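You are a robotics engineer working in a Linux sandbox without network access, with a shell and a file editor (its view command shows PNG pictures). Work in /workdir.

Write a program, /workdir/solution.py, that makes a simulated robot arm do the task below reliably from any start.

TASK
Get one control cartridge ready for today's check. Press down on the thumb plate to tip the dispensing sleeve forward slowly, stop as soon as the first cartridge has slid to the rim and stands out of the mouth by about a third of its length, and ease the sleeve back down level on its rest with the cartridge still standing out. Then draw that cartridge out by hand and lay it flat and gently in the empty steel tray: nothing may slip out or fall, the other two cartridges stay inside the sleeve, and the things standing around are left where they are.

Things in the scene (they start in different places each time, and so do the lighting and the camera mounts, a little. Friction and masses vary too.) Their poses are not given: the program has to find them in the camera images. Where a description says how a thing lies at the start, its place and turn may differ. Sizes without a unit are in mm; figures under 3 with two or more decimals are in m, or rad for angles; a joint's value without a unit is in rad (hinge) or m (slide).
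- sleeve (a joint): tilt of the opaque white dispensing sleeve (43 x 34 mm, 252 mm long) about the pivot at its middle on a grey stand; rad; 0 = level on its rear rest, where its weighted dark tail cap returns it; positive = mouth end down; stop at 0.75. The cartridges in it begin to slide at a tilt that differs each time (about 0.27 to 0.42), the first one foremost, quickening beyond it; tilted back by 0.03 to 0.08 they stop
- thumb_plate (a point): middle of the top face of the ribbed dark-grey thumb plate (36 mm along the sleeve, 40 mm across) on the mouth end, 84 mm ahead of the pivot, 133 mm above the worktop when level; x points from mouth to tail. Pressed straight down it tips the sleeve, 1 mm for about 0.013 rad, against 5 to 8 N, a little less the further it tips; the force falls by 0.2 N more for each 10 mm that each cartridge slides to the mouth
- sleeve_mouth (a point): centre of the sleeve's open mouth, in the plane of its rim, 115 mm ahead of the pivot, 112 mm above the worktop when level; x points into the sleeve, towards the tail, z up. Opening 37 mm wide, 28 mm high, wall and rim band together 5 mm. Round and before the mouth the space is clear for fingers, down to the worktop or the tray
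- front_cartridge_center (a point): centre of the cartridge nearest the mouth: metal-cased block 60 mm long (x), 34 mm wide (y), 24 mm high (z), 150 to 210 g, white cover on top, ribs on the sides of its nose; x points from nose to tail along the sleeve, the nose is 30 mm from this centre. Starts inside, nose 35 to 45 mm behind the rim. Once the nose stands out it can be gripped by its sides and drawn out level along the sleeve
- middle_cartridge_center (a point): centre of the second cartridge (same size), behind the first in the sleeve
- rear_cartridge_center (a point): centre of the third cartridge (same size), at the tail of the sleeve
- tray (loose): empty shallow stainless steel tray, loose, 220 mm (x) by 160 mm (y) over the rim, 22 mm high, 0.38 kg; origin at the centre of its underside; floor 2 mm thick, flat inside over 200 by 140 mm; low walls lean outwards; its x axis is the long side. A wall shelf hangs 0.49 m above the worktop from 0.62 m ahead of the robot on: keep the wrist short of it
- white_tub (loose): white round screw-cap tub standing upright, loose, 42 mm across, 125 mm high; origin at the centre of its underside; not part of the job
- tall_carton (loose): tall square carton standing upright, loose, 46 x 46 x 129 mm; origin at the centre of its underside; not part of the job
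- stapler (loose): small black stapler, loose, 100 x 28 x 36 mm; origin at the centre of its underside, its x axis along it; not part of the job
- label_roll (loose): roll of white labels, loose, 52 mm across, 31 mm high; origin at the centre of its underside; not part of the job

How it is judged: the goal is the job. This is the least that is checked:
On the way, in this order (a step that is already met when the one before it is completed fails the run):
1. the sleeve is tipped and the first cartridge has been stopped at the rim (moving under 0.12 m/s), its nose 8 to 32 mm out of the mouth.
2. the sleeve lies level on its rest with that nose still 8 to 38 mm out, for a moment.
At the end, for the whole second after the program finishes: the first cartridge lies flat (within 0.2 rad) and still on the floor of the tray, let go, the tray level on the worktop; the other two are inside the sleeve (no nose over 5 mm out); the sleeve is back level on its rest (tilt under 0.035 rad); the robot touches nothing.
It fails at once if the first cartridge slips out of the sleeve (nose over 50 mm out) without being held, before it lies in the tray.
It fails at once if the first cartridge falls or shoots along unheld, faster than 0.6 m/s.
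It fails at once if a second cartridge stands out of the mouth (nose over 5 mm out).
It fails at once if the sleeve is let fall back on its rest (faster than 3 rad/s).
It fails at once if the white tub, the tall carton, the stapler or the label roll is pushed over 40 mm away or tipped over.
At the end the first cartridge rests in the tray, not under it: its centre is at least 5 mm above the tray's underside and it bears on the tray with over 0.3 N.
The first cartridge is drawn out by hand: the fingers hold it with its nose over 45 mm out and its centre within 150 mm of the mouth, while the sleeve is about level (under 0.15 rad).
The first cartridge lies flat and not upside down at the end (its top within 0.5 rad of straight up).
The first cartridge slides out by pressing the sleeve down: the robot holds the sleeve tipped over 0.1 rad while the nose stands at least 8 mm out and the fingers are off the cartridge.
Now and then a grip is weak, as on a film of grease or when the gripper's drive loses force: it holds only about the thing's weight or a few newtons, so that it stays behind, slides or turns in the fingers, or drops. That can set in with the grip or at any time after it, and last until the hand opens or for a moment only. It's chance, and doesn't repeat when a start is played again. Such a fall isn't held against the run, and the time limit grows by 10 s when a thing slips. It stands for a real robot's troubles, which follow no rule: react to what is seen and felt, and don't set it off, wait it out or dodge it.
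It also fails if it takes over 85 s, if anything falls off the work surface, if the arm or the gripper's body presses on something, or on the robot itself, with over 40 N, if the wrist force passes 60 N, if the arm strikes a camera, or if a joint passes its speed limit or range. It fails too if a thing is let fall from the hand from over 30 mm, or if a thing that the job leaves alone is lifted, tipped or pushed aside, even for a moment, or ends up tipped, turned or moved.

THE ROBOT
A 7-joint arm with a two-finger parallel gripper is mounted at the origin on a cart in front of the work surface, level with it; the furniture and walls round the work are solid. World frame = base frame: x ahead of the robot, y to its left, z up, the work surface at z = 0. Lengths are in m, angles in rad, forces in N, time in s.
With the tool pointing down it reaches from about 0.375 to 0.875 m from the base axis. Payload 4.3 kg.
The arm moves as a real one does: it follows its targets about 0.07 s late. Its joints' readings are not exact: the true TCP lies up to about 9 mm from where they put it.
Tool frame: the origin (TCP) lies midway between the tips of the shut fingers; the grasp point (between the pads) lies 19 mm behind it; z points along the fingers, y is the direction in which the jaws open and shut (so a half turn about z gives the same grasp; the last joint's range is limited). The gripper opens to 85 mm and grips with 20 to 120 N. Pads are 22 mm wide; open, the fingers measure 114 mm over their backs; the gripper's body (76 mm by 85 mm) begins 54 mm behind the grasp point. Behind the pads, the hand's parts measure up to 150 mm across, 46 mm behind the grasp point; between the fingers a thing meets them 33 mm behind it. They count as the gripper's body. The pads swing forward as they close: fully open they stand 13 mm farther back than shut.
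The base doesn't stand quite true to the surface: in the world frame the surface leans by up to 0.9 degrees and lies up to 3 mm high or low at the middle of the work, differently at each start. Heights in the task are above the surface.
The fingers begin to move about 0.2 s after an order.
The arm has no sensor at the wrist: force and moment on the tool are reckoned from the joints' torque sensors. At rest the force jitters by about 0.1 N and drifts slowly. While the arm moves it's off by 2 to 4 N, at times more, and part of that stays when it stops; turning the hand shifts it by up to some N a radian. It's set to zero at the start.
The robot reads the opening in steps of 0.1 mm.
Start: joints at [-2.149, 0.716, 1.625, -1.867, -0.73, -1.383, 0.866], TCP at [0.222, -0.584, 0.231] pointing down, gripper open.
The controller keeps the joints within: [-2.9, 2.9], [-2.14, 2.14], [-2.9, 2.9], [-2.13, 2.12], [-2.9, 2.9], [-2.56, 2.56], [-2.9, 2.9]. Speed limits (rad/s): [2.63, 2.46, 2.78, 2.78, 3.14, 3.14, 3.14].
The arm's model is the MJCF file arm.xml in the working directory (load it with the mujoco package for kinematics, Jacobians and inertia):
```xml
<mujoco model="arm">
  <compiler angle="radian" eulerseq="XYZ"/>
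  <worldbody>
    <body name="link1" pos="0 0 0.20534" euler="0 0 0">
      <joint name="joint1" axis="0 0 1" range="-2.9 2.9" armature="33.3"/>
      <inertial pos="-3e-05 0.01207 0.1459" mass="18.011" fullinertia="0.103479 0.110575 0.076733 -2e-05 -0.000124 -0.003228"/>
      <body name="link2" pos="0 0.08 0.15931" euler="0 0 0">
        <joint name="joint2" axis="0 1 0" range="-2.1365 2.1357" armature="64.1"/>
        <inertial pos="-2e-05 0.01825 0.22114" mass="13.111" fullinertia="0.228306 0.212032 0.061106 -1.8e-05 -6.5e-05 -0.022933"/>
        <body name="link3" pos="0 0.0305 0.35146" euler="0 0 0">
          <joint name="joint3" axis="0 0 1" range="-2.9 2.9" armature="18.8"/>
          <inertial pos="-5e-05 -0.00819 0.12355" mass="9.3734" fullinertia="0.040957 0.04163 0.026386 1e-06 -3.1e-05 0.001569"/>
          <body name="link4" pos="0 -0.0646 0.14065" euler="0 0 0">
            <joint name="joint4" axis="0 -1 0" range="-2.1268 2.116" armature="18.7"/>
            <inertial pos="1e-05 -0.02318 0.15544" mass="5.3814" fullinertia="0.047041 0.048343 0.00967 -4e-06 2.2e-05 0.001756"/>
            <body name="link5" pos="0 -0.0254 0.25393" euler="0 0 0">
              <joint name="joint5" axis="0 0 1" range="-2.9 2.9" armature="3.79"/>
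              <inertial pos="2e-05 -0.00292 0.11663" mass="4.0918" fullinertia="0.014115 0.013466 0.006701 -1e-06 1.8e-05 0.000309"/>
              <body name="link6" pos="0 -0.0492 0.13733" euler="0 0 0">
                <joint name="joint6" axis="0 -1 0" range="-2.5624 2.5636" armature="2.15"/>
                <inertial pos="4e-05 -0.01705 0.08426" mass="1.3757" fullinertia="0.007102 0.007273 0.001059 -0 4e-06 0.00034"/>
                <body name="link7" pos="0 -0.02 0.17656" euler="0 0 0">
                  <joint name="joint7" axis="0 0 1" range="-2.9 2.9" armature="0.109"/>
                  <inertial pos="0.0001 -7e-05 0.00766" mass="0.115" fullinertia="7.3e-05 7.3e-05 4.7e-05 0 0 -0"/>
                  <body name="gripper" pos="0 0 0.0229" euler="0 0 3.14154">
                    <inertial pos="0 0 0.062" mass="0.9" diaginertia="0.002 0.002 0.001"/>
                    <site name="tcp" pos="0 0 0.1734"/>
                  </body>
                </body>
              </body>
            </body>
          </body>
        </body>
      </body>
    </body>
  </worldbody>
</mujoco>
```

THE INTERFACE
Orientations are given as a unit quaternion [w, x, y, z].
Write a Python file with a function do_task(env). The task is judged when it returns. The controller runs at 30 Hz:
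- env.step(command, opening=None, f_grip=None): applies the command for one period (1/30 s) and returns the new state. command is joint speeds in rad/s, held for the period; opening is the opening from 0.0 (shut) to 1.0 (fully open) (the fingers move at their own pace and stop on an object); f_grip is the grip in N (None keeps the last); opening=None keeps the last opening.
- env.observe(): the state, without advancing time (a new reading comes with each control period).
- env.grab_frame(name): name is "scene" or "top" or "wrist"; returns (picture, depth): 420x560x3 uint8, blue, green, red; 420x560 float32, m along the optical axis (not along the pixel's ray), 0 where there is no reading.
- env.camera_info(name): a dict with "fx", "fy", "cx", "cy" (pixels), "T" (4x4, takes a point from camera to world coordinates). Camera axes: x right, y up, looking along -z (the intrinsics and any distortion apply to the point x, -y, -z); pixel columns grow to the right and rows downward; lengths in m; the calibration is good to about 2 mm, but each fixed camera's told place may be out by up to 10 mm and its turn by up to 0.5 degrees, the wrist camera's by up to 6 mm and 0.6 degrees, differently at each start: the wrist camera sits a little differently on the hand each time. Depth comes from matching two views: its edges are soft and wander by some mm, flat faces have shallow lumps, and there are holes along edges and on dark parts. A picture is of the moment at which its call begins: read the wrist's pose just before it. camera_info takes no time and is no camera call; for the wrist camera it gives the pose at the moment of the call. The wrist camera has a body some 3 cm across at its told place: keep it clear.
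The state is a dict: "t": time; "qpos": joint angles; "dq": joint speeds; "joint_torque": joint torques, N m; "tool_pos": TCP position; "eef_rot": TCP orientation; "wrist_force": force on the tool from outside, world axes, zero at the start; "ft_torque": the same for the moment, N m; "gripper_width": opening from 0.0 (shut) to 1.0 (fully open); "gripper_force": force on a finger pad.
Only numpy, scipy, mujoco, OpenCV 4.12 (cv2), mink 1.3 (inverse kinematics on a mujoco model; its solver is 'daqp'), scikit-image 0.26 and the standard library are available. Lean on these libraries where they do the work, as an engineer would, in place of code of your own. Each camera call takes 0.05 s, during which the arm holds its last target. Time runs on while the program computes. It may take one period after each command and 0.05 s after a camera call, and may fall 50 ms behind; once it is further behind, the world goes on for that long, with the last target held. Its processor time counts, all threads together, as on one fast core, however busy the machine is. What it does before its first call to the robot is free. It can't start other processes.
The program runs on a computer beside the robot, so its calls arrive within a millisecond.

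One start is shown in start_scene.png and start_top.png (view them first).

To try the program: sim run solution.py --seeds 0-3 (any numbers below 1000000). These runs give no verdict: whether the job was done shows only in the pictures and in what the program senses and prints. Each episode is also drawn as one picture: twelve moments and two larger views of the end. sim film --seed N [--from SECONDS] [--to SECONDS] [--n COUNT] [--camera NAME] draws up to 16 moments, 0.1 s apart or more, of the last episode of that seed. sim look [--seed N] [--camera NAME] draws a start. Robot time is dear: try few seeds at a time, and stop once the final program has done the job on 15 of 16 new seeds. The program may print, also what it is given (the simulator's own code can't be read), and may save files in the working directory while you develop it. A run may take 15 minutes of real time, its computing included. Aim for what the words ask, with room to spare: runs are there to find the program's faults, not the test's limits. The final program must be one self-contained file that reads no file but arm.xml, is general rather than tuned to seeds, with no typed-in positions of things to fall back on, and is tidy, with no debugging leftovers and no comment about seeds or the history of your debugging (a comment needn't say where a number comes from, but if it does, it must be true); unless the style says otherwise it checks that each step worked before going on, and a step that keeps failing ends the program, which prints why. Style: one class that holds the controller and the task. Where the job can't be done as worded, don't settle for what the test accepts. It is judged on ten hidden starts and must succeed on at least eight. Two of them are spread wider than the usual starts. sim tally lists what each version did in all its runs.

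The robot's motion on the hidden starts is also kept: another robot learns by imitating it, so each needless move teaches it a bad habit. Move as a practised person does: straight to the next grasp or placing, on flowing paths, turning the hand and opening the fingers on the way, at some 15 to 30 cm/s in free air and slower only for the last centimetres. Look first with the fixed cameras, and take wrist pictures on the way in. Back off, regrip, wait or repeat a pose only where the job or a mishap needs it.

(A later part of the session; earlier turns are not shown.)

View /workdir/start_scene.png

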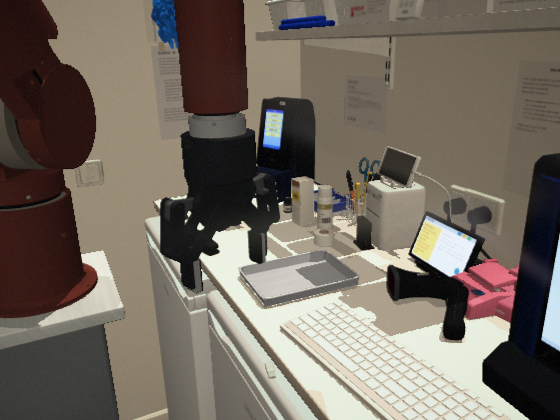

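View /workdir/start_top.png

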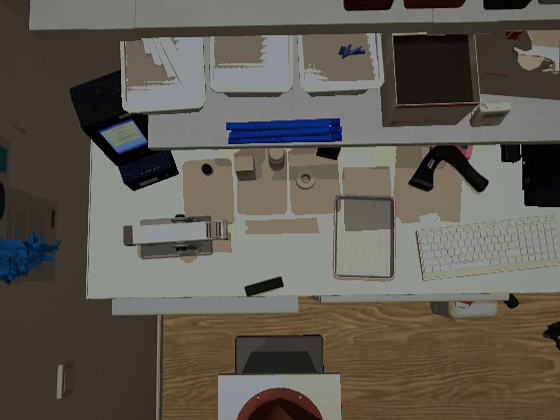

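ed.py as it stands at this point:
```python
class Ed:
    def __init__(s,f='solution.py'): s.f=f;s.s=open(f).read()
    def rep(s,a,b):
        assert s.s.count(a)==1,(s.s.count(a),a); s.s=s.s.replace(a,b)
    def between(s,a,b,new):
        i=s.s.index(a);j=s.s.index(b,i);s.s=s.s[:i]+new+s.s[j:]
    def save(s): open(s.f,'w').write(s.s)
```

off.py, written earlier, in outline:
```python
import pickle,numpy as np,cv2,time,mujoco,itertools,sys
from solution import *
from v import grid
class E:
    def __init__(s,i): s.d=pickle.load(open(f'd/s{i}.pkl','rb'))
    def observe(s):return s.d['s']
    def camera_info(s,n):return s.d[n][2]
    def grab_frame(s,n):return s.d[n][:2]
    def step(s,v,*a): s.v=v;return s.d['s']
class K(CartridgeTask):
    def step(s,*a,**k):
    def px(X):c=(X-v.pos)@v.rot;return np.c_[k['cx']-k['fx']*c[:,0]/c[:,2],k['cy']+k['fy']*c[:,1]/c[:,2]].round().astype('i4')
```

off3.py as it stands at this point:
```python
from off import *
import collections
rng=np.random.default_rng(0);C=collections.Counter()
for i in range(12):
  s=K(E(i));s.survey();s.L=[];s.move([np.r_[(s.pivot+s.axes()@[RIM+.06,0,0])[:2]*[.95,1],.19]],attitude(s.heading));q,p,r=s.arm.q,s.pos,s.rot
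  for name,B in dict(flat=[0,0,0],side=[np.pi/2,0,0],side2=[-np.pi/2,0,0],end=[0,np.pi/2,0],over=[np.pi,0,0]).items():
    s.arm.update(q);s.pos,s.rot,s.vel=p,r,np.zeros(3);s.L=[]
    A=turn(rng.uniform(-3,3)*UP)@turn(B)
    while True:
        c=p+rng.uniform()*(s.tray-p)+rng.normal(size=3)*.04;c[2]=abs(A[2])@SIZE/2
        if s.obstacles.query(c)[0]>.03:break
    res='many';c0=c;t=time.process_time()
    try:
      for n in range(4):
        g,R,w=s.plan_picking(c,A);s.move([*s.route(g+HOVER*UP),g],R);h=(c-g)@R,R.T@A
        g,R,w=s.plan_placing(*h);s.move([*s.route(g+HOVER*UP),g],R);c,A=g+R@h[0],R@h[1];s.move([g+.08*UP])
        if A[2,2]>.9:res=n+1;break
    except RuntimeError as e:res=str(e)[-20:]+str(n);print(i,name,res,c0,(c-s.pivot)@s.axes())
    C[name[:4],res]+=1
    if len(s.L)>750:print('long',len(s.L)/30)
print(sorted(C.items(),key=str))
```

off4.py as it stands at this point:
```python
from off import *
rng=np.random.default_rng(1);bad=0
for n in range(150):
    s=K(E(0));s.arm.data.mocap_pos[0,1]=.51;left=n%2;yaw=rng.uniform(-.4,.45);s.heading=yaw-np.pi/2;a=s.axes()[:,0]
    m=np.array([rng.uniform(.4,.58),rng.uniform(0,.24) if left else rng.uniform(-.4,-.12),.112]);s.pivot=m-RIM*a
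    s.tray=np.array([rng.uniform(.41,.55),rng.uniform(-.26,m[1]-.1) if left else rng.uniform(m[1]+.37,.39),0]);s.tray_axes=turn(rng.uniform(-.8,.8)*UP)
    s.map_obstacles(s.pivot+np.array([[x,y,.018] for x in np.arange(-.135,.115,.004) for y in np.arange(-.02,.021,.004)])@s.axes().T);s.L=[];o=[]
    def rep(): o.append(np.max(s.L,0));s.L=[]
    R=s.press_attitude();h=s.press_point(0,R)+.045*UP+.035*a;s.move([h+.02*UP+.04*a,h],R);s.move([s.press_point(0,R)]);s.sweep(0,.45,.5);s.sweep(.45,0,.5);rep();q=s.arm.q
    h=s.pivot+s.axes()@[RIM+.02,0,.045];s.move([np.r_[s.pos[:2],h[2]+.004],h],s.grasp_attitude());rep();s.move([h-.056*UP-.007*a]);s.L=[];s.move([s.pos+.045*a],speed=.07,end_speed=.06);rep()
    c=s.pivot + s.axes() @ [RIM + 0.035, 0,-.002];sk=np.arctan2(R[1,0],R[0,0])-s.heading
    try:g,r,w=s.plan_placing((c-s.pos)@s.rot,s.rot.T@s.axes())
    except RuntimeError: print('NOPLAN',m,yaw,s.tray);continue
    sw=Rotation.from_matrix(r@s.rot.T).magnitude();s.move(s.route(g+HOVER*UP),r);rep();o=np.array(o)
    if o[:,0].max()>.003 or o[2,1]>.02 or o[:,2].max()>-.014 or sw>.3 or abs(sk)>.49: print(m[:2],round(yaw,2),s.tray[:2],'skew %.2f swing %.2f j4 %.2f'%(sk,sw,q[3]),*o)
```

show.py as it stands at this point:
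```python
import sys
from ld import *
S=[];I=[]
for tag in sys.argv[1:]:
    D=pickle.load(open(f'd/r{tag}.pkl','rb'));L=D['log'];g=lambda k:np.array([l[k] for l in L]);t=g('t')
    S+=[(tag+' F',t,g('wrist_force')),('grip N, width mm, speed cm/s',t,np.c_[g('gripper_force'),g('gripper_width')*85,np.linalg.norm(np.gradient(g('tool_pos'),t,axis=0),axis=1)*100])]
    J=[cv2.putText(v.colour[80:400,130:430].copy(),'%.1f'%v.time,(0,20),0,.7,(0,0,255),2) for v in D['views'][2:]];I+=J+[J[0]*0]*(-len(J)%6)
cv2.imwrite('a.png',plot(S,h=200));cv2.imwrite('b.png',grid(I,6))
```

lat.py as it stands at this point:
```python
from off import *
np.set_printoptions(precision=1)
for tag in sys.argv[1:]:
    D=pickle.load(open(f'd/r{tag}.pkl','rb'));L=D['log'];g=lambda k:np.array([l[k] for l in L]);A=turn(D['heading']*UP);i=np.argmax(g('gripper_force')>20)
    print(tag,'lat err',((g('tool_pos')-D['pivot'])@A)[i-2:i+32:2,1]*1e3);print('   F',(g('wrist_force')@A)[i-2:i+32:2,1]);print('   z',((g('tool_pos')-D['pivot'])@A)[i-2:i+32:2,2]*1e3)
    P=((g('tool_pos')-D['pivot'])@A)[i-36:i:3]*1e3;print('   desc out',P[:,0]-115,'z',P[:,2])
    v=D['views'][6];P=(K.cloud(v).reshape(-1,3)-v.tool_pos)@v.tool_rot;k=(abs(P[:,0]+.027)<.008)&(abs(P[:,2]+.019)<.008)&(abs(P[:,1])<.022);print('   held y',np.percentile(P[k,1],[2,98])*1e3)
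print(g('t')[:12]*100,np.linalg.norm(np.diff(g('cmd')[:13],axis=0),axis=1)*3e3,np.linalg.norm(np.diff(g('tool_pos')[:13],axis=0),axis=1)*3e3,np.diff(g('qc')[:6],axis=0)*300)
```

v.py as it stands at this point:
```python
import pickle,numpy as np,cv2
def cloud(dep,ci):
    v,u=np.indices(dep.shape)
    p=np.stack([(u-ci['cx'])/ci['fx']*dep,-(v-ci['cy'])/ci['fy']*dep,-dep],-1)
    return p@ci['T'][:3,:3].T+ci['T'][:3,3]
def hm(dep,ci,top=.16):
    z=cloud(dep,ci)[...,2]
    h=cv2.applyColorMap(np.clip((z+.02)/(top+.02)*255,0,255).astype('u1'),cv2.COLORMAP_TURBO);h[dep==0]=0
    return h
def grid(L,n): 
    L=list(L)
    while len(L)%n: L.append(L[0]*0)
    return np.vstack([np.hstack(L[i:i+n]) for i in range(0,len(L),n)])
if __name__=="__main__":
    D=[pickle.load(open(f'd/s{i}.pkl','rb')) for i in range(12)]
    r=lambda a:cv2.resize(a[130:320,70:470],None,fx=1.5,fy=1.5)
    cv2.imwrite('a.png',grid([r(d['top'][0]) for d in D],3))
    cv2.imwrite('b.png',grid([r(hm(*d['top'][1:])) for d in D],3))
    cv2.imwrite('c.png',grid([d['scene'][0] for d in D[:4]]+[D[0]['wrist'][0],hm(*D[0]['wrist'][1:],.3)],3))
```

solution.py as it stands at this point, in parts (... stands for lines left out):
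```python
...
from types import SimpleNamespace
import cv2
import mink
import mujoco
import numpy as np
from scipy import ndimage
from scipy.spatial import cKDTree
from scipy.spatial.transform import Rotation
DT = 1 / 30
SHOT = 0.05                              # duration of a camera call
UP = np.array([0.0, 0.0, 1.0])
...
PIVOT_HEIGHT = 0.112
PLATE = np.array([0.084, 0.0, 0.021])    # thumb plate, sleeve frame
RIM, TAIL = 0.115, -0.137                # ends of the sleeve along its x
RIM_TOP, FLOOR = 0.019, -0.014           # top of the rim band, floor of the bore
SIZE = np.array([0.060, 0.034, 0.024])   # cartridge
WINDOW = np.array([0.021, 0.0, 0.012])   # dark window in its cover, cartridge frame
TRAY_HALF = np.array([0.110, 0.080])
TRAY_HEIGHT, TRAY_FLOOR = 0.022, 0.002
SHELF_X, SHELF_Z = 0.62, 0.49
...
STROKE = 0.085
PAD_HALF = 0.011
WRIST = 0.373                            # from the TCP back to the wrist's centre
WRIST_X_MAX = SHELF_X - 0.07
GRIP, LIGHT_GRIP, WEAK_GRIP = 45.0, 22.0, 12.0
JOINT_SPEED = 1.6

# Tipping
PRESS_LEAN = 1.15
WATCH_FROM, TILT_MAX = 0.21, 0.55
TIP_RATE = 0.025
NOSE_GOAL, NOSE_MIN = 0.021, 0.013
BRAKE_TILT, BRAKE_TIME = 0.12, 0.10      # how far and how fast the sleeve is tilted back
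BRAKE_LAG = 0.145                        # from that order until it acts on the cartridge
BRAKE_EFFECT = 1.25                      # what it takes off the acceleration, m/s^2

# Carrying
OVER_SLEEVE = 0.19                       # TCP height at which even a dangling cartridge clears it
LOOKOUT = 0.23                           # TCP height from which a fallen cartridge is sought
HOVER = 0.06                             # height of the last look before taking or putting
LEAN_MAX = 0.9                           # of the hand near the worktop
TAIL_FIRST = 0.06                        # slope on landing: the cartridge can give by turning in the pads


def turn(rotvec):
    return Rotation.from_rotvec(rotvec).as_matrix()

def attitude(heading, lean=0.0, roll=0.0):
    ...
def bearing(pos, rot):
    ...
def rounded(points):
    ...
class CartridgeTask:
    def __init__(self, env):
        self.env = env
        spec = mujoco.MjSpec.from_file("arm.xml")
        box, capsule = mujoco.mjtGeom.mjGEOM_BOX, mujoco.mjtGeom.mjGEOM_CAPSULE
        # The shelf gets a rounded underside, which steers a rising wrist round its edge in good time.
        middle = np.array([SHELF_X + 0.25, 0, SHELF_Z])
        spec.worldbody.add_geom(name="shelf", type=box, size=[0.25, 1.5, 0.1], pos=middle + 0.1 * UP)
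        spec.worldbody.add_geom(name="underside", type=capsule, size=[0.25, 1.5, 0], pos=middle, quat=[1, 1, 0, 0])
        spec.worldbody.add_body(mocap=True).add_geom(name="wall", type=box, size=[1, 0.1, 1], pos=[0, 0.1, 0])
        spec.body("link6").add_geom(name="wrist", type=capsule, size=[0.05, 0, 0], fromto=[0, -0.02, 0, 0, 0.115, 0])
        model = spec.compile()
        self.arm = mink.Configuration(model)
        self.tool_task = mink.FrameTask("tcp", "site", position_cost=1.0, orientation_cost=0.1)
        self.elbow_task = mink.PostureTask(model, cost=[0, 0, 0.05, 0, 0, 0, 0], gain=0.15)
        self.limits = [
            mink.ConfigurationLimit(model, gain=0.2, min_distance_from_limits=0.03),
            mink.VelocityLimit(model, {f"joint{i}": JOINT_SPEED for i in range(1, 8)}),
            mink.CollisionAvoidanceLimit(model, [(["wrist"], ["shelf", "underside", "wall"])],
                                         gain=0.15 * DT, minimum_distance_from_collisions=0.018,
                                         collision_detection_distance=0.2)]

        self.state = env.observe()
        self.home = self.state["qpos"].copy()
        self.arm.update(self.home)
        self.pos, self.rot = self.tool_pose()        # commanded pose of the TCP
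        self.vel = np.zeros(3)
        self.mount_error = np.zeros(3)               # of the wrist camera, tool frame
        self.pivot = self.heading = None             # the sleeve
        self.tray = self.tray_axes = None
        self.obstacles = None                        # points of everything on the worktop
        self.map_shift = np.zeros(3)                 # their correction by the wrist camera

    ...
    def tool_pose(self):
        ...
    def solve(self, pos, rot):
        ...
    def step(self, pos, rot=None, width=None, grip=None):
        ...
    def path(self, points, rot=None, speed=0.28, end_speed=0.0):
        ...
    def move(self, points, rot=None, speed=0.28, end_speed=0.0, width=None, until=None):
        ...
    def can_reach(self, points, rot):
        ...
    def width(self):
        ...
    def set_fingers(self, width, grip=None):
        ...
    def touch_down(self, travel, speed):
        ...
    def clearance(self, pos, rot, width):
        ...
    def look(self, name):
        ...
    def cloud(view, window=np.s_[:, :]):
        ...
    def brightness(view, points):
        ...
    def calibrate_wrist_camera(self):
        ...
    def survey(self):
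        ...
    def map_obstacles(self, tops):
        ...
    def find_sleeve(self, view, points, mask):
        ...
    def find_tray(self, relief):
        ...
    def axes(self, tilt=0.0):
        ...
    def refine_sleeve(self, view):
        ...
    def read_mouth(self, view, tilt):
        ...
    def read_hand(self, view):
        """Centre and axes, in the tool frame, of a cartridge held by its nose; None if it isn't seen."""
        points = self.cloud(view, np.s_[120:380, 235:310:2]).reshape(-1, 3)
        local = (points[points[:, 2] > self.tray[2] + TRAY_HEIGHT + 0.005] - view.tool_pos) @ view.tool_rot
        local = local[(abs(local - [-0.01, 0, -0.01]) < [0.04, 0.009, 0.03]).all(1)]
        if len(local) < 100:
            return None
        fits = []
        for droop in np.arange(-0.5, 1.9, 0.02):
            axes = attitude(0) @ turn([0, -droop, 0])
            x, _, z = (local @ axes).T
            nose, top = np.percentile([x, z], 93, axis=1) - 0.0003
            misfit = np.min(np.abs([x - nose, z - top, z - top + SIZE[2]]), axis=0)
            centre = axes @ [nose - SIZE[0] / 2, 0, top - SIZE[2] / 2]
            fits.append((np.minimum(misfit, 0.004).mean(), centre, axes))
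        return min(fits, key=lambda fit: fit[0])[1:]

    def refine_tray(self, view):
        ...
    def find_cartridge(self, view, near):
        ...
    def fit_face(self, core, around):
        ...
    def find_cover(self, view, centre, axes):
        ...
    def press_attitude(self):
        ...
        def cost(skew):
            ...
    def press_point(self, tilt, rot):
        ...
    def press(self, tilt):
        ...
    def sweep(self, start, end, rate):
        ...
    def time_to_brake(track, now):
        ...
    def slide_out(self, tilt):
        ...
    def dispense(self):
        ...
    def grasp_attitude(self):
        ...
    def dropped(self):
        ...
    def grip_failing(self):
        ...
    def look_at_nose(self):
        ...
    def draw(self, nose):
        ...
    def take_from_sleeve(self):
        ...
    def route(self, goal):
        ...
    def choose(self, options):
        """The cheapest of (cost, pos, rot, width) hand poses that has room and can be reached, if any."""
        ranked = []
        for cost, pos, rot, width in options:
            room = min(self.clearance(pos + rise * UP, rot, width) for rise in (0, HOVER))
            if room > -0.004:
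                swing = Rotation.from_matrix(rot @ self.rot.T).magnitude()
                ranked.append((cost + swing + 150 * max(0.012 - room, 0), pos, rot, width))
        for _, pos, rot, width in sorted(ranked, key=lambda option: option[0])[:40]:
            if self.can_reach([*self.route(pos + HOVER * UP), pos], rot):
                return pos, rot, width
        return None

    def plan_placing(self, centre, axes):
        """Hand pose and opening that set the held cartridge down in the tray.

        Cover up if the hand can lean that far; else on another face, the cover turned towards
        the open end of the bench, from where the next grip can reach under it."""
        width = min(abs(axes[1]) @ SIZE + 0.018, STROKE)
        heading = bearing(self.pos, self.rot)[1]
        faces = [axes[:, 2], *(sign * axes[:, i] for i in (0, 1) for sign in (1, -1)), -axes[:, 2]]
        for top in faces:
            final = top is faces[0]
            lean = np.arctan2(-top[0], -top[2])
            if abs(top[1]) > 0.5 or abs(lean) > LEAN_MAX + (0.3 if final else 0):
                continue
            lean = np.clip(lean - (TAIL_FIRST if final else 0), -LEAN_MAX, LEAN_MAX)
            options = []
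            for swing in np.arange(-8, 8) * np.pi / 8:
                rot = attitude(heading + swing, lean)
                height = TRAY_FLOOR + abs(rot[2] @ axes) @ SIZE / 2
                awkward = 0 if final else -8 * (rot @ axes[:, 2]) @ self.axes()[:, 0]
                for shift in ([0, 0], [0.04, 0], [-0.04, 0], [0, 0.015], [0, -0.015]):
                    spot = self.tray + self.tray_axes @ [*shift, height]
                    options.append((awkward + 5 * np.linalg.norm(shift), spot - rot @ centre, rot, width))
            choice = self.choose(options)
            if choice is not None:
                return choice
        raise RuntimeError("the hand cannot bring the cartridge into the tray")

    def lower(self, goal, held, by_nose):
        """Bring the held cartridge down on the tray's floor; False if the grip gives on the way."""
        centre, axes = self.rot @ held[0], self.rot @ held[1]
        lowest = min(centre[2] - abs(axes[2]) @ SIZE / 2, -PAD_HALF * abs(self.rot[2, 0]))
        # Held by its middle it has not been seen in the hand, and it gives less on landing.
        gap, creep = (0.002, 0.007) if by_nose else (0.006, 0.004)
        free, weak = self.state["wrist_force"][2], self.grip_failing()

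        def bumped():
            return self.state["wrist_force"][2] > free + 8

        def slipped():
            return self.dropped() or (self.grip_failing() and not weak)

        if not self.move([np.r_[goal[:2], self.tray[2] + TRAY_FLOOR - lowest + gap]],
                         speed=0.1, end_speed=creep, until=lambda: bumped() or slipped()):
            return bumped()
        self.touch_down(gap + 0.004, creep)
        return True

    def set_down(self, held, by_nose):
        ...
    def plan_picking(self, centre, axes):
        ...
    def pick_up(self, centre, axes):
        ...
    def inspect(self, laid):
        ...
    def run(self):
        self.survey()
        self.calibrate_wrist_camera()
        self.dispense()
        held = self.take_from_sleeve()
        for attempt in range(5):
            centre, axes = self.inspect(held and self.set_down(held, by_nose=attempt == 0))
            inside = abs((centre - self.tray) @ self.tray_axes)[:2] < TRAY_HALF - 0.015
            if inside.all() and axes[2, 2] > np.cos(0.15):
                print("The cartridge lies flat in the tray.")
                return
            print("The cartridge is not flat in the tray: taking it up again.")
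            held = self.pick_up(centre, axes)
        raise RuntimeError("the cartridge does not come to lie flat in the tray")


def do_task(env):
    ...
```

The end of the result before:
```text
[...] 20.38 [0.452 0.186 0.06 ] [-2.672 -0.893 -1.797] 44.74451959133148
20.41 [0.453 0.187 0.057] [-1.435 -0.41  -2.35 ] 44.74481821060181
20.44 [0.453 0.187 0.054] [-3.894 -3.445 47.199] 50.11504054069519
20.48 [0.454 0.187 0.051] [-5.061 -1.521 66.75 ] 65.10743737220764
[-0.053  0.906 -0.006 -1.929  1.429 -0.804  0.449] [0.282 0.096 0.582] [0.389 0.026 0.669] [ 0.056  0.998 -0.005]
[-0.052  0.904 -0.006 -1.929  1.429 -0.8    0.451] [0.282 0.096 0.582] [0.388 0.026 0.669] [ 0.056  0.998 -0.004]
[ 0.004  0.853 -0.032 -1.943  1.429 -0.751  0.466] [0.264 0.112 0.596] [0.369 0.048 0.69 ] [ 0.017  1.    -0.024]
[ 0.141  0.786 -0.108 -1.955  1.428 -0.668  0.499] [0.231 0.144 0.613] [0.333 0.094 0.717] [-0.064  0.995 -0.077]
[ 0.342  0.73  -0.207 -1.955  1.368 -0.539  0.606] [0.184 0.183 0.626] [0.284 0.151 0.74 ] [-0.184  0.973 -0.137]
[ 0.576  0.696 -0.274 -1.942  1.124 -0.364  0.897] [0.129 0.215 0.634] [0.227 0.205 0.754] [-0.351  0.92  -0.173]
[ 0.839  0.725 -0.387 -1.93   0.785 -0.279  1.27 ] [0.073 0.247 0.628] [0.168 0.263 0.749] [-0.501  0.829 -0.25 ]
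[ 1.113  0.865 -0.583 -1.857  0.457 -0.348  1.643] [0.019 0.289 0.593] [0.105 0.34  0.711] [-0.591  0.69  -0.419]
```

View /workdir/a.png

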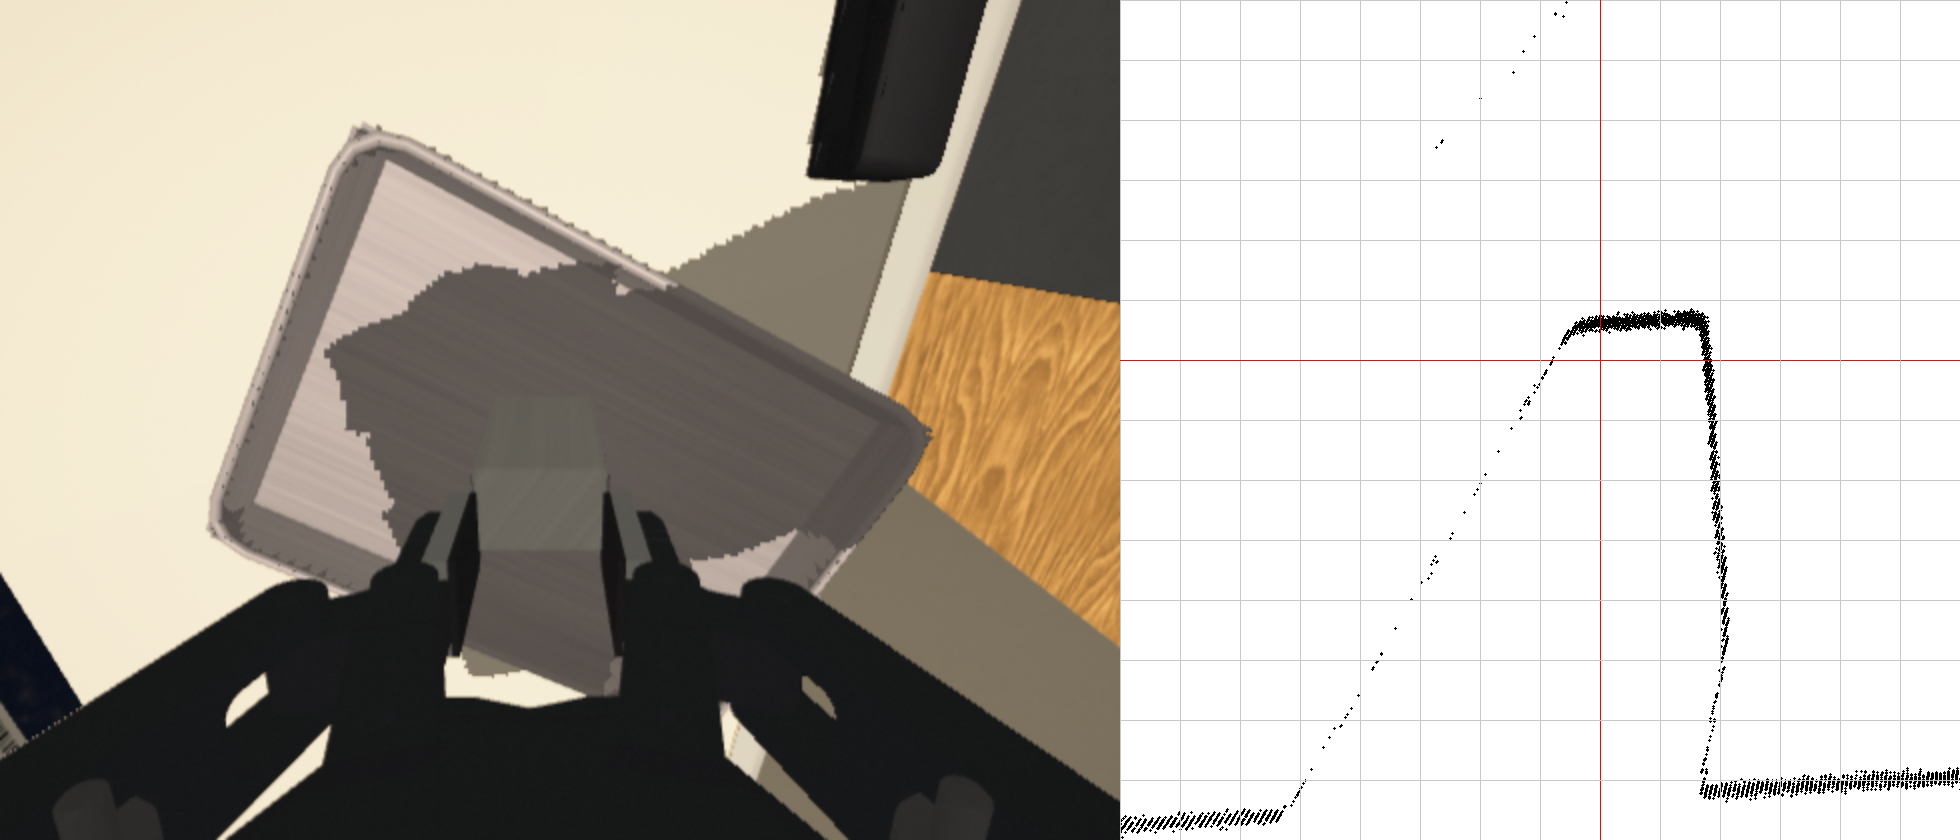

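```bash
cd /workdir; python - <<'E'
from ed import Ed
e=Ed()
e.rep("local - [-0.01, 0, -0.01]) < [0.04, 0.009, 0.03]","local - [-0.005, 0, 0.004]) < [0.045, 0.009, 0.044]")
e.rep("OVER_SLEEVE = 0.19 ","OVER_SLEEVE = 0.20 ");e.rep("HOVER = 0.06 ","HOVER = 0.07 ")
e.rep('        model = spec.compile()','        spec.body("link4").add_geom(name="elbow", type=capsule, size=[0.08, 0, 0], fromto=[0, 0, 0, 0, 0.14, 0])\n        model = spec.compile()')
e.rep('[(["wrist"], [','[(["wrist", "elbow"], [')
e.rep("option[0])[:40]:","option[0]):")
e.rep("NOSE_MIN = 0.021","NOSE_MIN = 0.020")
e.rep("        for attempt in range(5):","        for attempt in range(REGRIPS + 1):")
e.rep('''            print("The cartridge is not flat in the tray: taking it up again.")
            held = self.pick_up(centre, axes)''','''            if attempt < REGRIPS:
                print("The cartridge is not flat in the tray: taking it up again.")
                held = self.pick_up(centre, axes)''')
e.rep("LEAN_MAX = 0.9 ","REGRIPS = 4\nLEAN_MAX = 0.9 ")
e.save()
E
python - <<'E'
from off import *
s=K(E(0))
for f,i in (('droop',-1),('r32505',6),('r18297',6),('r7364',7),('r63138',6)):
    D=pickle.load(open(f'd/{f}.pkl','rb'));s.tray=D['tray'];v=D['views'][i];c,A=s.read_hand(v);print(c,(v.tool_rot@A)[2])
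E
python off3.py; python off4.py
inj(){ (cat solution.py devtail.py inj.py; echo "$2") > devi.py; sim run devi.py --seeds $1 | grep -v -e refine -e inj; }
inj 5 "MODE='ramp';AT=32;W=3;SHORT=.021"; inj 3 "MODE='ramp';AT=32;W=5.5;SHORT=.021"
```

```text
[-0.012  0.     0.007] [0.019 0.004 1.   ]
[-0.027  0.    -0.01 ] [0.061 0.002 0.998]
[-0.026  0.    -0.005] [0.06  0.004 0.998]
[-0.022  0.    -0.001] [0.182 0.001 0.983]
[-0.024  0.    -0.005] [ 0.039 -0.     0.999]
3 side and cannot get at it0 [ 0.554 -0.232  0.017] [ 0.118  0.036 -0.095]
[(('end', 1), 8), (('end', 2), 4), (('flat', 1), 12), (('over', 'many'), 1), (('over', 2), 8), (('over', 3), 3), (('side', 'and cannot get at it0'), 1), (('side', 1), 13), (('side', 2), 10)]
[0.573 0.13 ] -0.34 [ 0.518 -0.107] skew 0.00 swing 0.06 j4 -1.97 [ 0.001  0.026 -0.027  0.875] [ 0.004  0.139 -0.02   1.6  ] [ 0.     0.    -0.022  0.13 ] [ 0.     0.    -0.037  1.114]
[0.539 0.169] -0.21 [ 0.531 -0.212] skew 0.00 swing 0.06 j4 -1.99 [ 0.001  0.04  -0.025  0.935] [ 0.004  0.125 -0.022  1.6  ] [ 0.     0.    -0.045  0.136] [ 0.     0.    -0.054  1.109]
seed 5: ran (43.28 s, 1.61 s of it while the program computed)
  peaks (forces smoothed over 0.04 s; joint_speed as a share of its limit): {'wrist_N': 16.26, 'joint_speed': 0.55}
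  printed:
    slide: t 9.3 tilterr 0.005 max tilt 0.309 last noses [-32.7 -29.9 -26.8 -23.4 -19.6 -15.6 -11.3  -6.8  22.5]
    level: t 12.1 tilt 0.003 nose 0.023646578207199384
    The sleeve is level and the nose stands 24 mm out.
    choose t 14.2 [0.4938 0.2183 0.0054] [-1.5478  0.06    0.    ] 0.052000000000000005
    The cartridge is lost: looking for it.
    inspect t 17.0 FELL [  79.9233 -476.7582  143.9841] up [-0.0157 -0.1569 -0.9875]
    The cartridge is not flat in the tray: taking it up again.
    choose t 17.0 [ 0.5328 -0.2396  0.1359] [-1.675   0.7873  0.2242] 0.056
    choose t 18.5 [ 0.5328 -0.2396  0.1359] [-1.675   0.7873  0.2242] 0.056
    choose t 20.1 [0.5351 0.2384 0.0239] [ 0.9804 -0.7867  0.    ] 0.05200000191673078
    touch 2.0
    inspect t 27.5 laid [39.3658  0.9509 31.6036] up [ 0.9998 -0.0182  0.0095]
    The cartridge is not flat in the tray: taking it up again.
    choose t 27.5 [0.5325 0.2366 0.0415] [0.9616 0.     0.0182] 0.056
    choose t 29.0 [0.5332 0.2358 0.041 ] [0.9876 0.     0.0177] 0.056
    choose t 30.6 [0.4935 0.239  0.0418] [-1.3686 -0.0029 -0.    ] 0.05200000103052646
    The cartridge is lost: looking for it.
    inspect t 33.2 FELL [40.7871  1.9961 29.9315] up [ 0.9998  0.0174 -0.0038]
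    The cartridge is not flat in the tray: taking it up again.
    choose t 33.2 [0.5357 0.2385 0.0401] [ 0.57   -0.3999  0.0189] 0.056
    choose t 34.5 [0.5349 0.2366 0.0406] [ 0.5666 -0.3999  0.0203] 0.056
    choose t 36.0 [0.4569 0.2375 0.0257] [-1.0001  0.9    -0.    ] 0.05200000054859674
    touch 4.1
    inspect t 41.9 laid [-40.4903  -0.2831  13.904 ] up [0.0017 0.0102 0.9999]
    The cartridge lies flat in the tray.
    tag 49204 mount [4.5    2.3333 3.6667] ik [0.0035 0.0036 0.0015 0.1255 0.1501 0.056 ] shelf 0.021 vmax 0.32
seed 5 drawn, picture: /workdir/pics/film_49_5.png
1 run
seed 3: stopped at 20.58 s: the force at the wrist passed 60 N (20.58 s, 0.11 s of it while the program computed)
  peaks (forces smoothed over 0.04 s; joint_speed as a share of its limit): {'wrist_N': 60.01, 'joint_speed': 0.57}
  printed:
    slide: t 12.3 tilterr 0.009 max tilt 0.378 last noses [-27.8 -25.4 -22.7 -19.7 -16.3 -12.8  -8.8  -4.5  21.1]
    level: t 15.3 tilt 0.003 nose 0.021648218739041283
    The sleeve is level and the nose stands 22 mm out.
    choose t 17.5 [0.4501 0.1869 0.0058] [-1.4331  0.06    0.    ] 0.052000000000000005
    hand t 20.2 [-12.2187   0.       5.6971] [-1.4371  0.0207  0.0037]
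    tag 91593 mount [ 0.6667  1.1667 -1.5   ] ik [0.0001 0.0001 0.0002 0.0007 0.0002 0.0003] shelf 0.047 vmax 0.32
seed 3 drawn, picture: /workdir/pics/film_50_3.png
1 run
```

```bash
cd /workdir; python - <<'E'
from ed import Ed
e=Ed()
e.rep("np.min(np.abs([x - nose, z - top, z - top + SIZE[2]]), axis=0)","abs(np.max([x - nose, z - top, top - SIZE[2] - z], axis=0))")
e.rep("np.arange(-0.5, 1.9, 0.02)","np.arange(-0.4, 2.5, 0.02)")
e.save()
E
python - <<'E'
from off import *
s=K(E(0))
import glob
for f in sorted(glob.glob('d/r*.pkl'))+['d/droop.pkl']:
    D=pickle.load(open(f,'rb'));s.tray=D['tray'];t=np.array([l['t'] for l in D['log']])
    for v in D['views']:
        if D['log'][abs(t-v.time).argmin()]['gripper_force']>35:
            t0=time.process_time();c,A=s.read_hand(v);print(f,c,(v.tool_rot@A)[2],round(time.process_time()-t0,3))
D=pickle.load(open('d/r49204.pkl','rb'))
print(np.array([[l['t'],l['tool_pos'][2],l['gripper_width']*85,l['gripper_force']] for l in D['log'] if 30.3<l['t']<32])[::3])
E
```

```text
d/r11625.pkl [-0.03   0.    -0.004] [ 0.064 -0.003  0.998] 0.059
d/r18297.pkl [-0.026  0.    -0.005] [0.06  0.004 0.998] 0.015
d/r20610.pkl [-0.025  0.    -0.01 ] [0.001 0.003 1.   ] 0.015
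d/r32505.pkl [-0.027  0.    -0.01 ] [0.061 0.002 0.998] 0.015
d/r50933.pkl [-0.005  0.     0.006] [ 0.125 -0.003  0.992] 0.014
d/r58579.pkl [-0.001  0.    -0.003] [0.076 0.012 0.997] 0.016
d/r63138.pkl [-0.024  0.    -0.005] [ 0.039 -0.     0.999] 0.015
d/r7364.pkl [-0.022  0.    -0.001] [0.182 0.001 0.983] 0.015
d/r7364.pkl [-0.022  0.    -0.001] [ 0.078 -0.009  0.997] 0.014
d/r90527.pkl [-0.029  0.    -0.005] [0.057 0.005 0.998] 0.015
d/r91593.pkl [-0.012  0.     0.006] [-0.021  0.004  1.   ] 0.014
d/droop.pkl [-0.012  0.     0.007] [0.019 0.004 1.   ] 0.014
[[30.308  0.042 55.977  0.   ]
 [30.408  0.042 55.977  0.   ]
 [30.508  0.042 42.866  0.   ]
 [30.608  0.042 33.439 26.712]
 [30.708  0.042 33.439 26.376]
 [30.808  0.042 33.439 24.369]
 [30.908  0.043 33.733  4.563]
 [31.008  0.047 33.733  3.783]
 [31.108  0.051 33.733  3.288]
 [31.208  0.054 33.733  2.863]
 [31.308  0.057 33.733  3.941]
 [31.408  0.06  33.586  4.011]
 [31.508  0.063 31.524  0.863]
 [31.608  0.066 15.467  0.   ]
 [31.708  0.069  0.737  0.   ]
 [31.808  0.071  0.     0.   ]
 [31.908  0.074  0.     0.   ]]
```

```bash
cd /workdir; python - <<'E'
from ed import Ed
e=Ed()
e.rep("""            nose, top = np.percentile([x, z], 93, axis=1) - 0.0003
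""","""            nose, top, bottom = np.percentile([x, z, -z], 93, axis=1) - 0.0003
            if axes[:, 2] @ camera < 0:
                top = SIZE[2] - bottom
""")
e.rep("        fits = []\n","        camera = (view.pos - view.tool_pos) @ view.tool_rot\n        fits = []\n")
e.save()
E
python - <<'E'
from off import *
s=K(E(0))
for f,i in (('droop',-1),('r91593',-1),('r32505',6),('r18297',6),('r7364',7),('r63138',6)):
    D=pickle.load(open(f'd/{f}.pkl','rb'));s.tray=D['tray'];v=D['views'][i];c,A=s.read_hand(v);print(c,(v.tool_rot@A)[2])
# synthetic depth of a box at intermediate droops
import copy
for dr in np.arange(0,2.3,.2):
    w=copy.copy(v);w.depth=np.ones_like(v.depth);rays=(K.cloud(w)-v.pos)@v.tool_rot;A=attitude(0)@turn([0,-dr,0]);c=np.array([-.002,0,-.008])-.022*A[:,0]
    o=((v.pos-v.tool_pos)@v.tool_rot-c)@A;r=rays@A;a,b=(-SIZE/2-o)/r,(SIZE/2-o)/r;n,f=np.minimum(a,b).max(-1),np.maximum(a,b).min(-1)
    w.depth=np.where(n<f,n+np.random.randn(*n.shape)*.0005,0);cc,AA=s.read_hand(w);print(round(dr,1),(cc-c)*1e3,round(Rotation.from_matrix(AA@A.T).magnitude(),2))
E
```

```text
[0.007 0.    0.023] [ 1.     0.004 -0.009]
[0.007 0.    0.023] [1.    0.004 0.012]
[-0.027  0.    -0.01 ] [0.061 0.002 0.998]
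[-0.026  0.    -0.005] [0.06  0.004 0.998]
[-0.022  0.    -0.001] [0.182 0.001 0.983]
[-0.024  0.    -0.005] [ 0.039 -0.     0.999]
0.0 [-0.243  0.    -0.3  ] 0.0
0.2 [-0.115  0.    -0.149] 0.0
0.4 [ 0.04   0.    -0.054] 0.0
0.6 [0.185 0.    0.017] 0.0
0.8 [ 0.394  0.    -0.069] 0.0
1.0 [1.983 0.    0.754] 0.0
1.2 [-0.333  0.    -0.621] 0.0
1.4 [-0.164  0.    -0.355] 0.0
1.6 [-0.098  0.    -0.179] 0.0
1.8 [ 0.009  0.    -0.106] 0.0
2.0 [0.193 0.    0.049] 0.0
2.2 [0.374 0.    0.039] 0.0
```

```bash
cd /workdir; python - <<'E'
from ed import Ed
e=Ed()
e.rep("awkward = 0 if final else","awkward = 0 if final or self.grip_failing() else")
e.rep("""else on another face, the cover turned towards
        the open end of the bench, from where the next grip can reach under it.""","""else on another face, best with the cover turned
        the way the sleeve points, as there is room on that side to lean for the next grip.""")
e.save()
E
inj(){ (cat solution.py devtail.py inj.py; echo "$2") > devi.py; sim run devi.py --seeds $1 | grep -v -e refine -e inj; }
inj 3 "MODE='ramp';AT=32;W=5.5;SHORT=.021"
```

```text
seed 3: ran (37.7 s, 0.1 s of it while the program computed)
  peaks (forces smoothed over 0.04 s; joint_speed as a share of its limit): {'wrist_N': 41.68, 'joint_speed': 0.57}
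  printed:
    slide: t 12.2 tilterr 0.009 max tilt 0.378 last noses [-29.6 -27.4 -24.9 -22.  -18.7 -15.3 -11.4  -7.2  21. ]
    level: t 15.2 tilt 0.002 nose 0.022008942382157545
    The sleeve is level and the nose stands 22 mm out.
    choose t 17.4 [0.45   0.1876 0.0058] [-1.4345  0.06    0.    ] 0.05199999999999999
    hand t 20.1 [ 6.0738  0.     22.6352] [-1.5526 -1.5391  0.1141]
    choose t 20.1 [0.4477 0.2044 0.0528] [1.7071 0.0292 0.    ] 0.052000000000000005
    hand t 24.2 [ 6.0006  0.     22.5842] [ 0.0431 -1.5701  1.6606]
    touch 2.1
    inspect t 27.0 laid [-1.5222  0.6942 31.9677] up [1.     0.0042 0.0048]
    The cartridge is not flat in the tray: taking it up again.
    choose t 27.0 [0.4452 0.2145 0.0361] [ 1.7297 -0.8     0.006 ] 0.056
    choose t 28.5 [0.4457 0.2169 0.0373] [ 1.7168 -0.8    -0.0102] 0.056
    choose t 30.1 [0.4435 0.2158 0.01  ] [2.1051 0.7246 0.    ] 0.052000001660963954
    touch 4.8
    inspect t 36.4 laid [-1.2824  0.1532 14.2463] up [-0.0073 -0.0074  0.9999]
    The cartridge lies flat in the tray.
    tag 91593 mount [ 0.6667  1.1667 -1.5   ] ik [0.0008 0.0011 0.0009 0.034  0.053  0.0166] shelf 0.029 vmax 0.32
seed 3 drawn, picture: /workdir/pics/film_51_3.png
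1 run
```

```bash
cd /workdir; python - <<'E'
import pickle,numpy as np
print([(round(l['t'],2),round(l['wrist_force'][2])) for l in pickle.load(open('d/r91593.pkl','rb'))['log'] if np.linalg.norm(l['wrist_force'])>15])
from ed import Ed
e=Ed()
e.rep("# Held by its middle it has not been seen in the hand, and it gives less on landing.","# Unless it is held level by its nose it lands stiffly, so the last bit is slower.")
e.rep("if by_nose else (0.006, 0.004)","if by_nose and axes[2, 2] > 0.9 else (0.006, 0.004)")
e.save()
E
sim run solution.py --seeds 200-215 | grep -v -e drawn -e printed | sed 's/peaks (.*): //'; sim tally | tail -3; awk 'length>120' solution.py
```

```text
[(25.6, 22), (25.63, 37), (25.67, 42), (25.7, 41), (25.73, 41), (25.77, 41)]
seed 200: ran (24.61 s, 0.12 s of it while the program computed)
  {'wrist_N': 9.02, 'joint_speed': 0.46}
    The sleeve is level and the nose stands 21 mm out.
    The cartridge lies flat in the tray.
seed 201: ran (23.7 s, 0.13 s of it while the program computed)
  {'wrist_N': 8.9, 'joint_speed': 0.45}
    The sleeve is level and the nose stands 19 mm out.
    The cartridge lies flat in the tray.
seed 202: ran (20.26 s, 0.12 s of it while the program computed)
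  {'wrist_N': 8.87, 'joint_speed': 0.39}
    The sleeve is level and the nose stands 22 mm out.
    The cartridge lies flat in the tray.
seed 203: ran (21.18 s, 0.12 s of it while the program computed)
  {'wrist_N': 8.34, 'joint_speed': 0.32}
    The sleeve is level and the nose stands 24 mm out.
    The cartridge lies flat in the tray.
seed 204: ran (25.34 s, 0.12 s of it while the program computed)
  {'wrist_N': 8.18, 'joint_speed': 0.47}
    The sleeve is level and the nose stands 22 mm out.
    The cartridge lies flat in the tray.
seed 205: ran (19.83 s, 0.12 s of it while the program computed)
  {'wrist_N': 9.07, 'joint_speed': 0.49}
    The sleeve is level and the nose stands 25 mm out.
    The cartridge lies flat in the tray.
seed 206: ran (23.52 s, 0.12 s of it while the program computed)
  {'wrist_N': 9.57, 'joint_speed': 0.45}
    The sleeve is level and the nose stands 21 mm out.
    The cartridge lies flat in the tray.
seed 207: ran (21.57 s, 0.12 s of it while the program computed)
  {'wrist_N': 8.7, 'joint_speed': 0.45}
    The sleeve is level and the nose stands 20 mm out.
    The cartridge lies flat in the tray.
seed 208: ran (20.09 s, 0.12 s of it while the program computed)
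  {'wrist_N': 8.06, 'joint_speed': 0.31}
    The sleeve is level and the nose stands 20 mm out.
    The cartridge lies flat in the tray.
seed 209: ran (20.52 s, 0.12 s of it while the program computed)
  {'wrist_N': 10.27, 'joint_speed': 0.55}
    The sleeve is level and the nose stands 21 mm out.
    The sleeve is level and the nose stands 27 mm out.
    The cartridge lies flat in the tray.
seed 210: ran (18.54 s, 0.12 s of it while the program computed)
  {'wrist_N': 9.04, 'joint_speed': 0.5}
    The sleeve is level and the nose stands 23 mm out.
    The cartridge lies flat in the tray.
seed 211: ran (25.0 s, 0.12 s of it while the program computed)
  {'wrist_N': 8.98, 'joint_speed': 0.47}
    The sleeve is level and the nose stands 18 mm out.
    The cartridge lies flat in the tray.
seed 212: ran (3.79 s, 0.11 s of it while the program computed)
  {'wrist_N': 1.0, 'joint_speed': 0.19}
    Stopped: the sleeve's sides are not to be seen
seed 213: ran (21.26 s, 0.11 s of it while the program computed)
  {'wrist_N': 8.37, 'joint_speed': 0.51}
    The sleeve is level and the nose stands 19 mm out.
    The cartridge lies flat in the tray.
seed 214: ran (23.25 s, 0.12 s of it while the program computed)
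  {'wrist_N': 32.41, 'joint_speed': 0.46}
    The sleeve is level and the nose stands 19 mm out.
    The cartridge lies flat in the tray.
seed 215: ran (23.17 s, 0.11 s of it while the program computed)
  {'wrist_N': 11.82, 'joint_speed': 0.41}
    The sleeve is level and the nose stands 20 mm out.
    The cartridge lies flat in the tray.
16 run
version 24, devi.py: 1 runs, on seeds 3; peak wrist force 60 N, highest fall 0 mm, largest shift of a thing to be left alone 0 mm
version 25, devi.py: 1 runs, on seeds 3; peak wrist force 42 N, highest fall 0 mm, largest shift of a thing to be left alone 0 mm
version 26, solution.py as it stands: 16 runs, on seeds 200-215; peak wrist force 32 N, highest fall 1 mm, largest shift of a thing to be left alone 0 mm
```

```bash
cd /workdir; cat solution.py devtail.py > dev.py; sim run dev.py --seeds 212,214 | tee l.log; T=($(grep tag l.log | awk '{print $2}')); python show.py ${T[1]}; python lat.py ${T[1]} | head -5; cp d/r${T[0]}.pkl d/bad.pkl; python - <<'E'
from off import *
from v import hm
D=pickle.load(open('d/bad.pkl','rb'));v=D['views'][-1];s=K(E(0));s.pivot,s.heading=D['pivot'],D['heading'];print(s.pivot,s.heading+np.pi/2)
cv2.imwrite('b.png',np.hstack([D['views'][0].colour,v.colour,hm(v.depth,v.info,.2)]))
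p=s.cloud(v,np.s_[40:380,170:390]).reshape(-1,3);p=p[((p-v.tool_pos)@v.tool_rot[:,2]>.004)&(abs(p[:,2]-s.pivot[2]-RIM_TOP)<.022)]
x,y,z=((p-s.pivot)@s.axes()).T;pl=(abs(x-.084)<.013)&(abs(y)<.04);r=np.percentile(z[pl],55)-.021;print(pl.sum(),r);top=(abs(z-r-RIM_TOP)<.0045)&(abs(y)<.055)
for at in np.arange(-.11,.15,.01):
    b=top&(abs(x-at)<.005);k=(abs(x-at)<.005)&(abs(y)<.04);print(round(at,3),b.sum(),np.percentile(y[b],[2,98]) if b.any() else '',k.sum(),np.median(z[k]).round(4) if k.any() else '')
E
```

View /workdir/b.png

View /workdir/a.png

```text
seed 212: ran (3.79 s, 0.11 s of it while the program computed)
  peaks (forces smoothed over 0.04 s; joint_speed as a share of its limit): {'wrist_N': 1.0, 'joint_speed': 0.19}
  printed:
    Stopped: the sleeve's sides are not to be seen
    tag 1042 mount [-5.6667 -2.3333 -0.6667] ik [0.0001 0.0001 0.0001 0.0003 0.0001 0.0001] shelf 0.042 vmax 0.29
seed 214: ran (22.99 s, 0.11 s of it while the program computed)
  peaks (forces smoothed over 0.04 s; joint_speed as a share of its limit): {'wrist_N': 15.27, 'joint_speed': 0.43}
  printed:
    refine [0.5155 0.2272 0.1124] [-4.9948  7.141   0.4489] yaw 0.275 d 0.032
    slide: t 12.1 tilterr 0.013 max tilt 0.365 last noses [  nan   nan -34.3 -29.7 -26.4 -22.8 -18.5 -13.6  20.2]
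    refine [0.5199 0.2238 0.1141] [ 2.4972 -3.8969  1.6362] yaw 0.257 d -0.018
    level: t 15.3 tilt 0.004 nose 0.020532634352882453
    The sleeve is level and the nose stands 21 mm out.
    choose t 17.4 [ 0.4789 -0.1593  0.0128] [-1.3141 -0.14    0.    ] 0.05242205572946318
    hand t 18.8 [-26.1435   0.     -10.4773] [-1.3153 -0.0425  0.0015]
    touch 1.9
    inspect t 21.6 laid [ 0.2233 -0.3404 14.9355] up [0.0223 0.0016 0.9997]
    The cartridge lies flat in the tray.
    tag 88476 mount [1.8333 1.8333 2.3333] ik [0.0002 0.0005 0.0003 0.0183 0.0089 0.0003] shelf 0.020 vmax 0.33
seed 212 drawn, picture: /workdir/pics/film_69_212.png
seed 214 drawn, picture: /workdir/pics/film_69_214.png
2 run
88476 lat err [ 0.5  0.5  0.5  0.5  0.5  0.5  0.2 -0.3 -0.8 -1.  -1.2 -1.4 -1.4 -1.5 -2.2 -2.5 -2.3]
   F [-0.1 -0.3 -0.1  0.6  0.1  0.7  0.7  1.9  6.9 11.3 16.2 14.6 11.9  2.2  0.3  1.7  1.1]
   z [ -9.3  -9.3  -9.3  -9.4  -9.4  -9.5  -9.5  -9.6  -9.8  -9.9 -10.1 -10.1 -10.  -10.  -10.   -9.9  -9.6]
   desc out [14.1 17.8 20.5 19.4 18.3 17.6 17.5 17.7 17.8 17.7 17.6 17.6] z [44.5 43.1 37.4 23.6  8.  -2.  -5.8 -6.9 -7.9 -8.7 -9.1 -9.2]
   held y [-15.7  16. ]
[ 0.518 -0.121  0.114] 0.23701131337035197
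1022 -0.0055191500903266355
-0.11 2 [-0.02 -0.02] 34 0.0192
-0.1 6 [-0.022 -0.02 ] 31 0.0191
-0.09 8 [-0.022 -0.02 ] 36 0.0191
-0.08 7 [-0.021  0.014] 37 0.019
-0.07 7 [-0.022  0.022] 49 0.019
-0.06 9 [-0.021  0.016] 50 0.0189
-0.05 9 [-0.024  0.04 ] 49 0.019
-0.04 16 [-0.033  0.036] 58 0.0186
-0.03 15 [-0.024  0.033] 54 0.0192
-0.02 15 [-0.025  0.032] 76 0.019
-0.01 28 [-0.028  0.038] 96 0.0187
-0.0 77 [-0.042  0.042] 167 0.0182
0.01 139 [-0.041  0.037] 417 0.0119
0.02 68 [-0.035  0.035] 261 0.0129
0.03 20 [-0.021  0.033] 134 0.0186
0.04 24 [-0.022  0.007] 100 0.0186
0.05 15 [-0.022  0.013] 66 0.0173
0.06 21 [-0.022  0.034] 89 0.0183
0.07 32 [-0.022  0.037] 456 0.0013
0.08 36 [-0.022  0.031] 325 0.0184
0.09 44 [-0.023  0.032] 324 0.0184
0.1 52 [-0.023  0.019] 597 0.021
0.11 413 [-0.024  0.023] 1289 0.0166
0.12 23 [-0.023  0.021] 83 0.0175
0.13 0  0 
0.14 0  0
```

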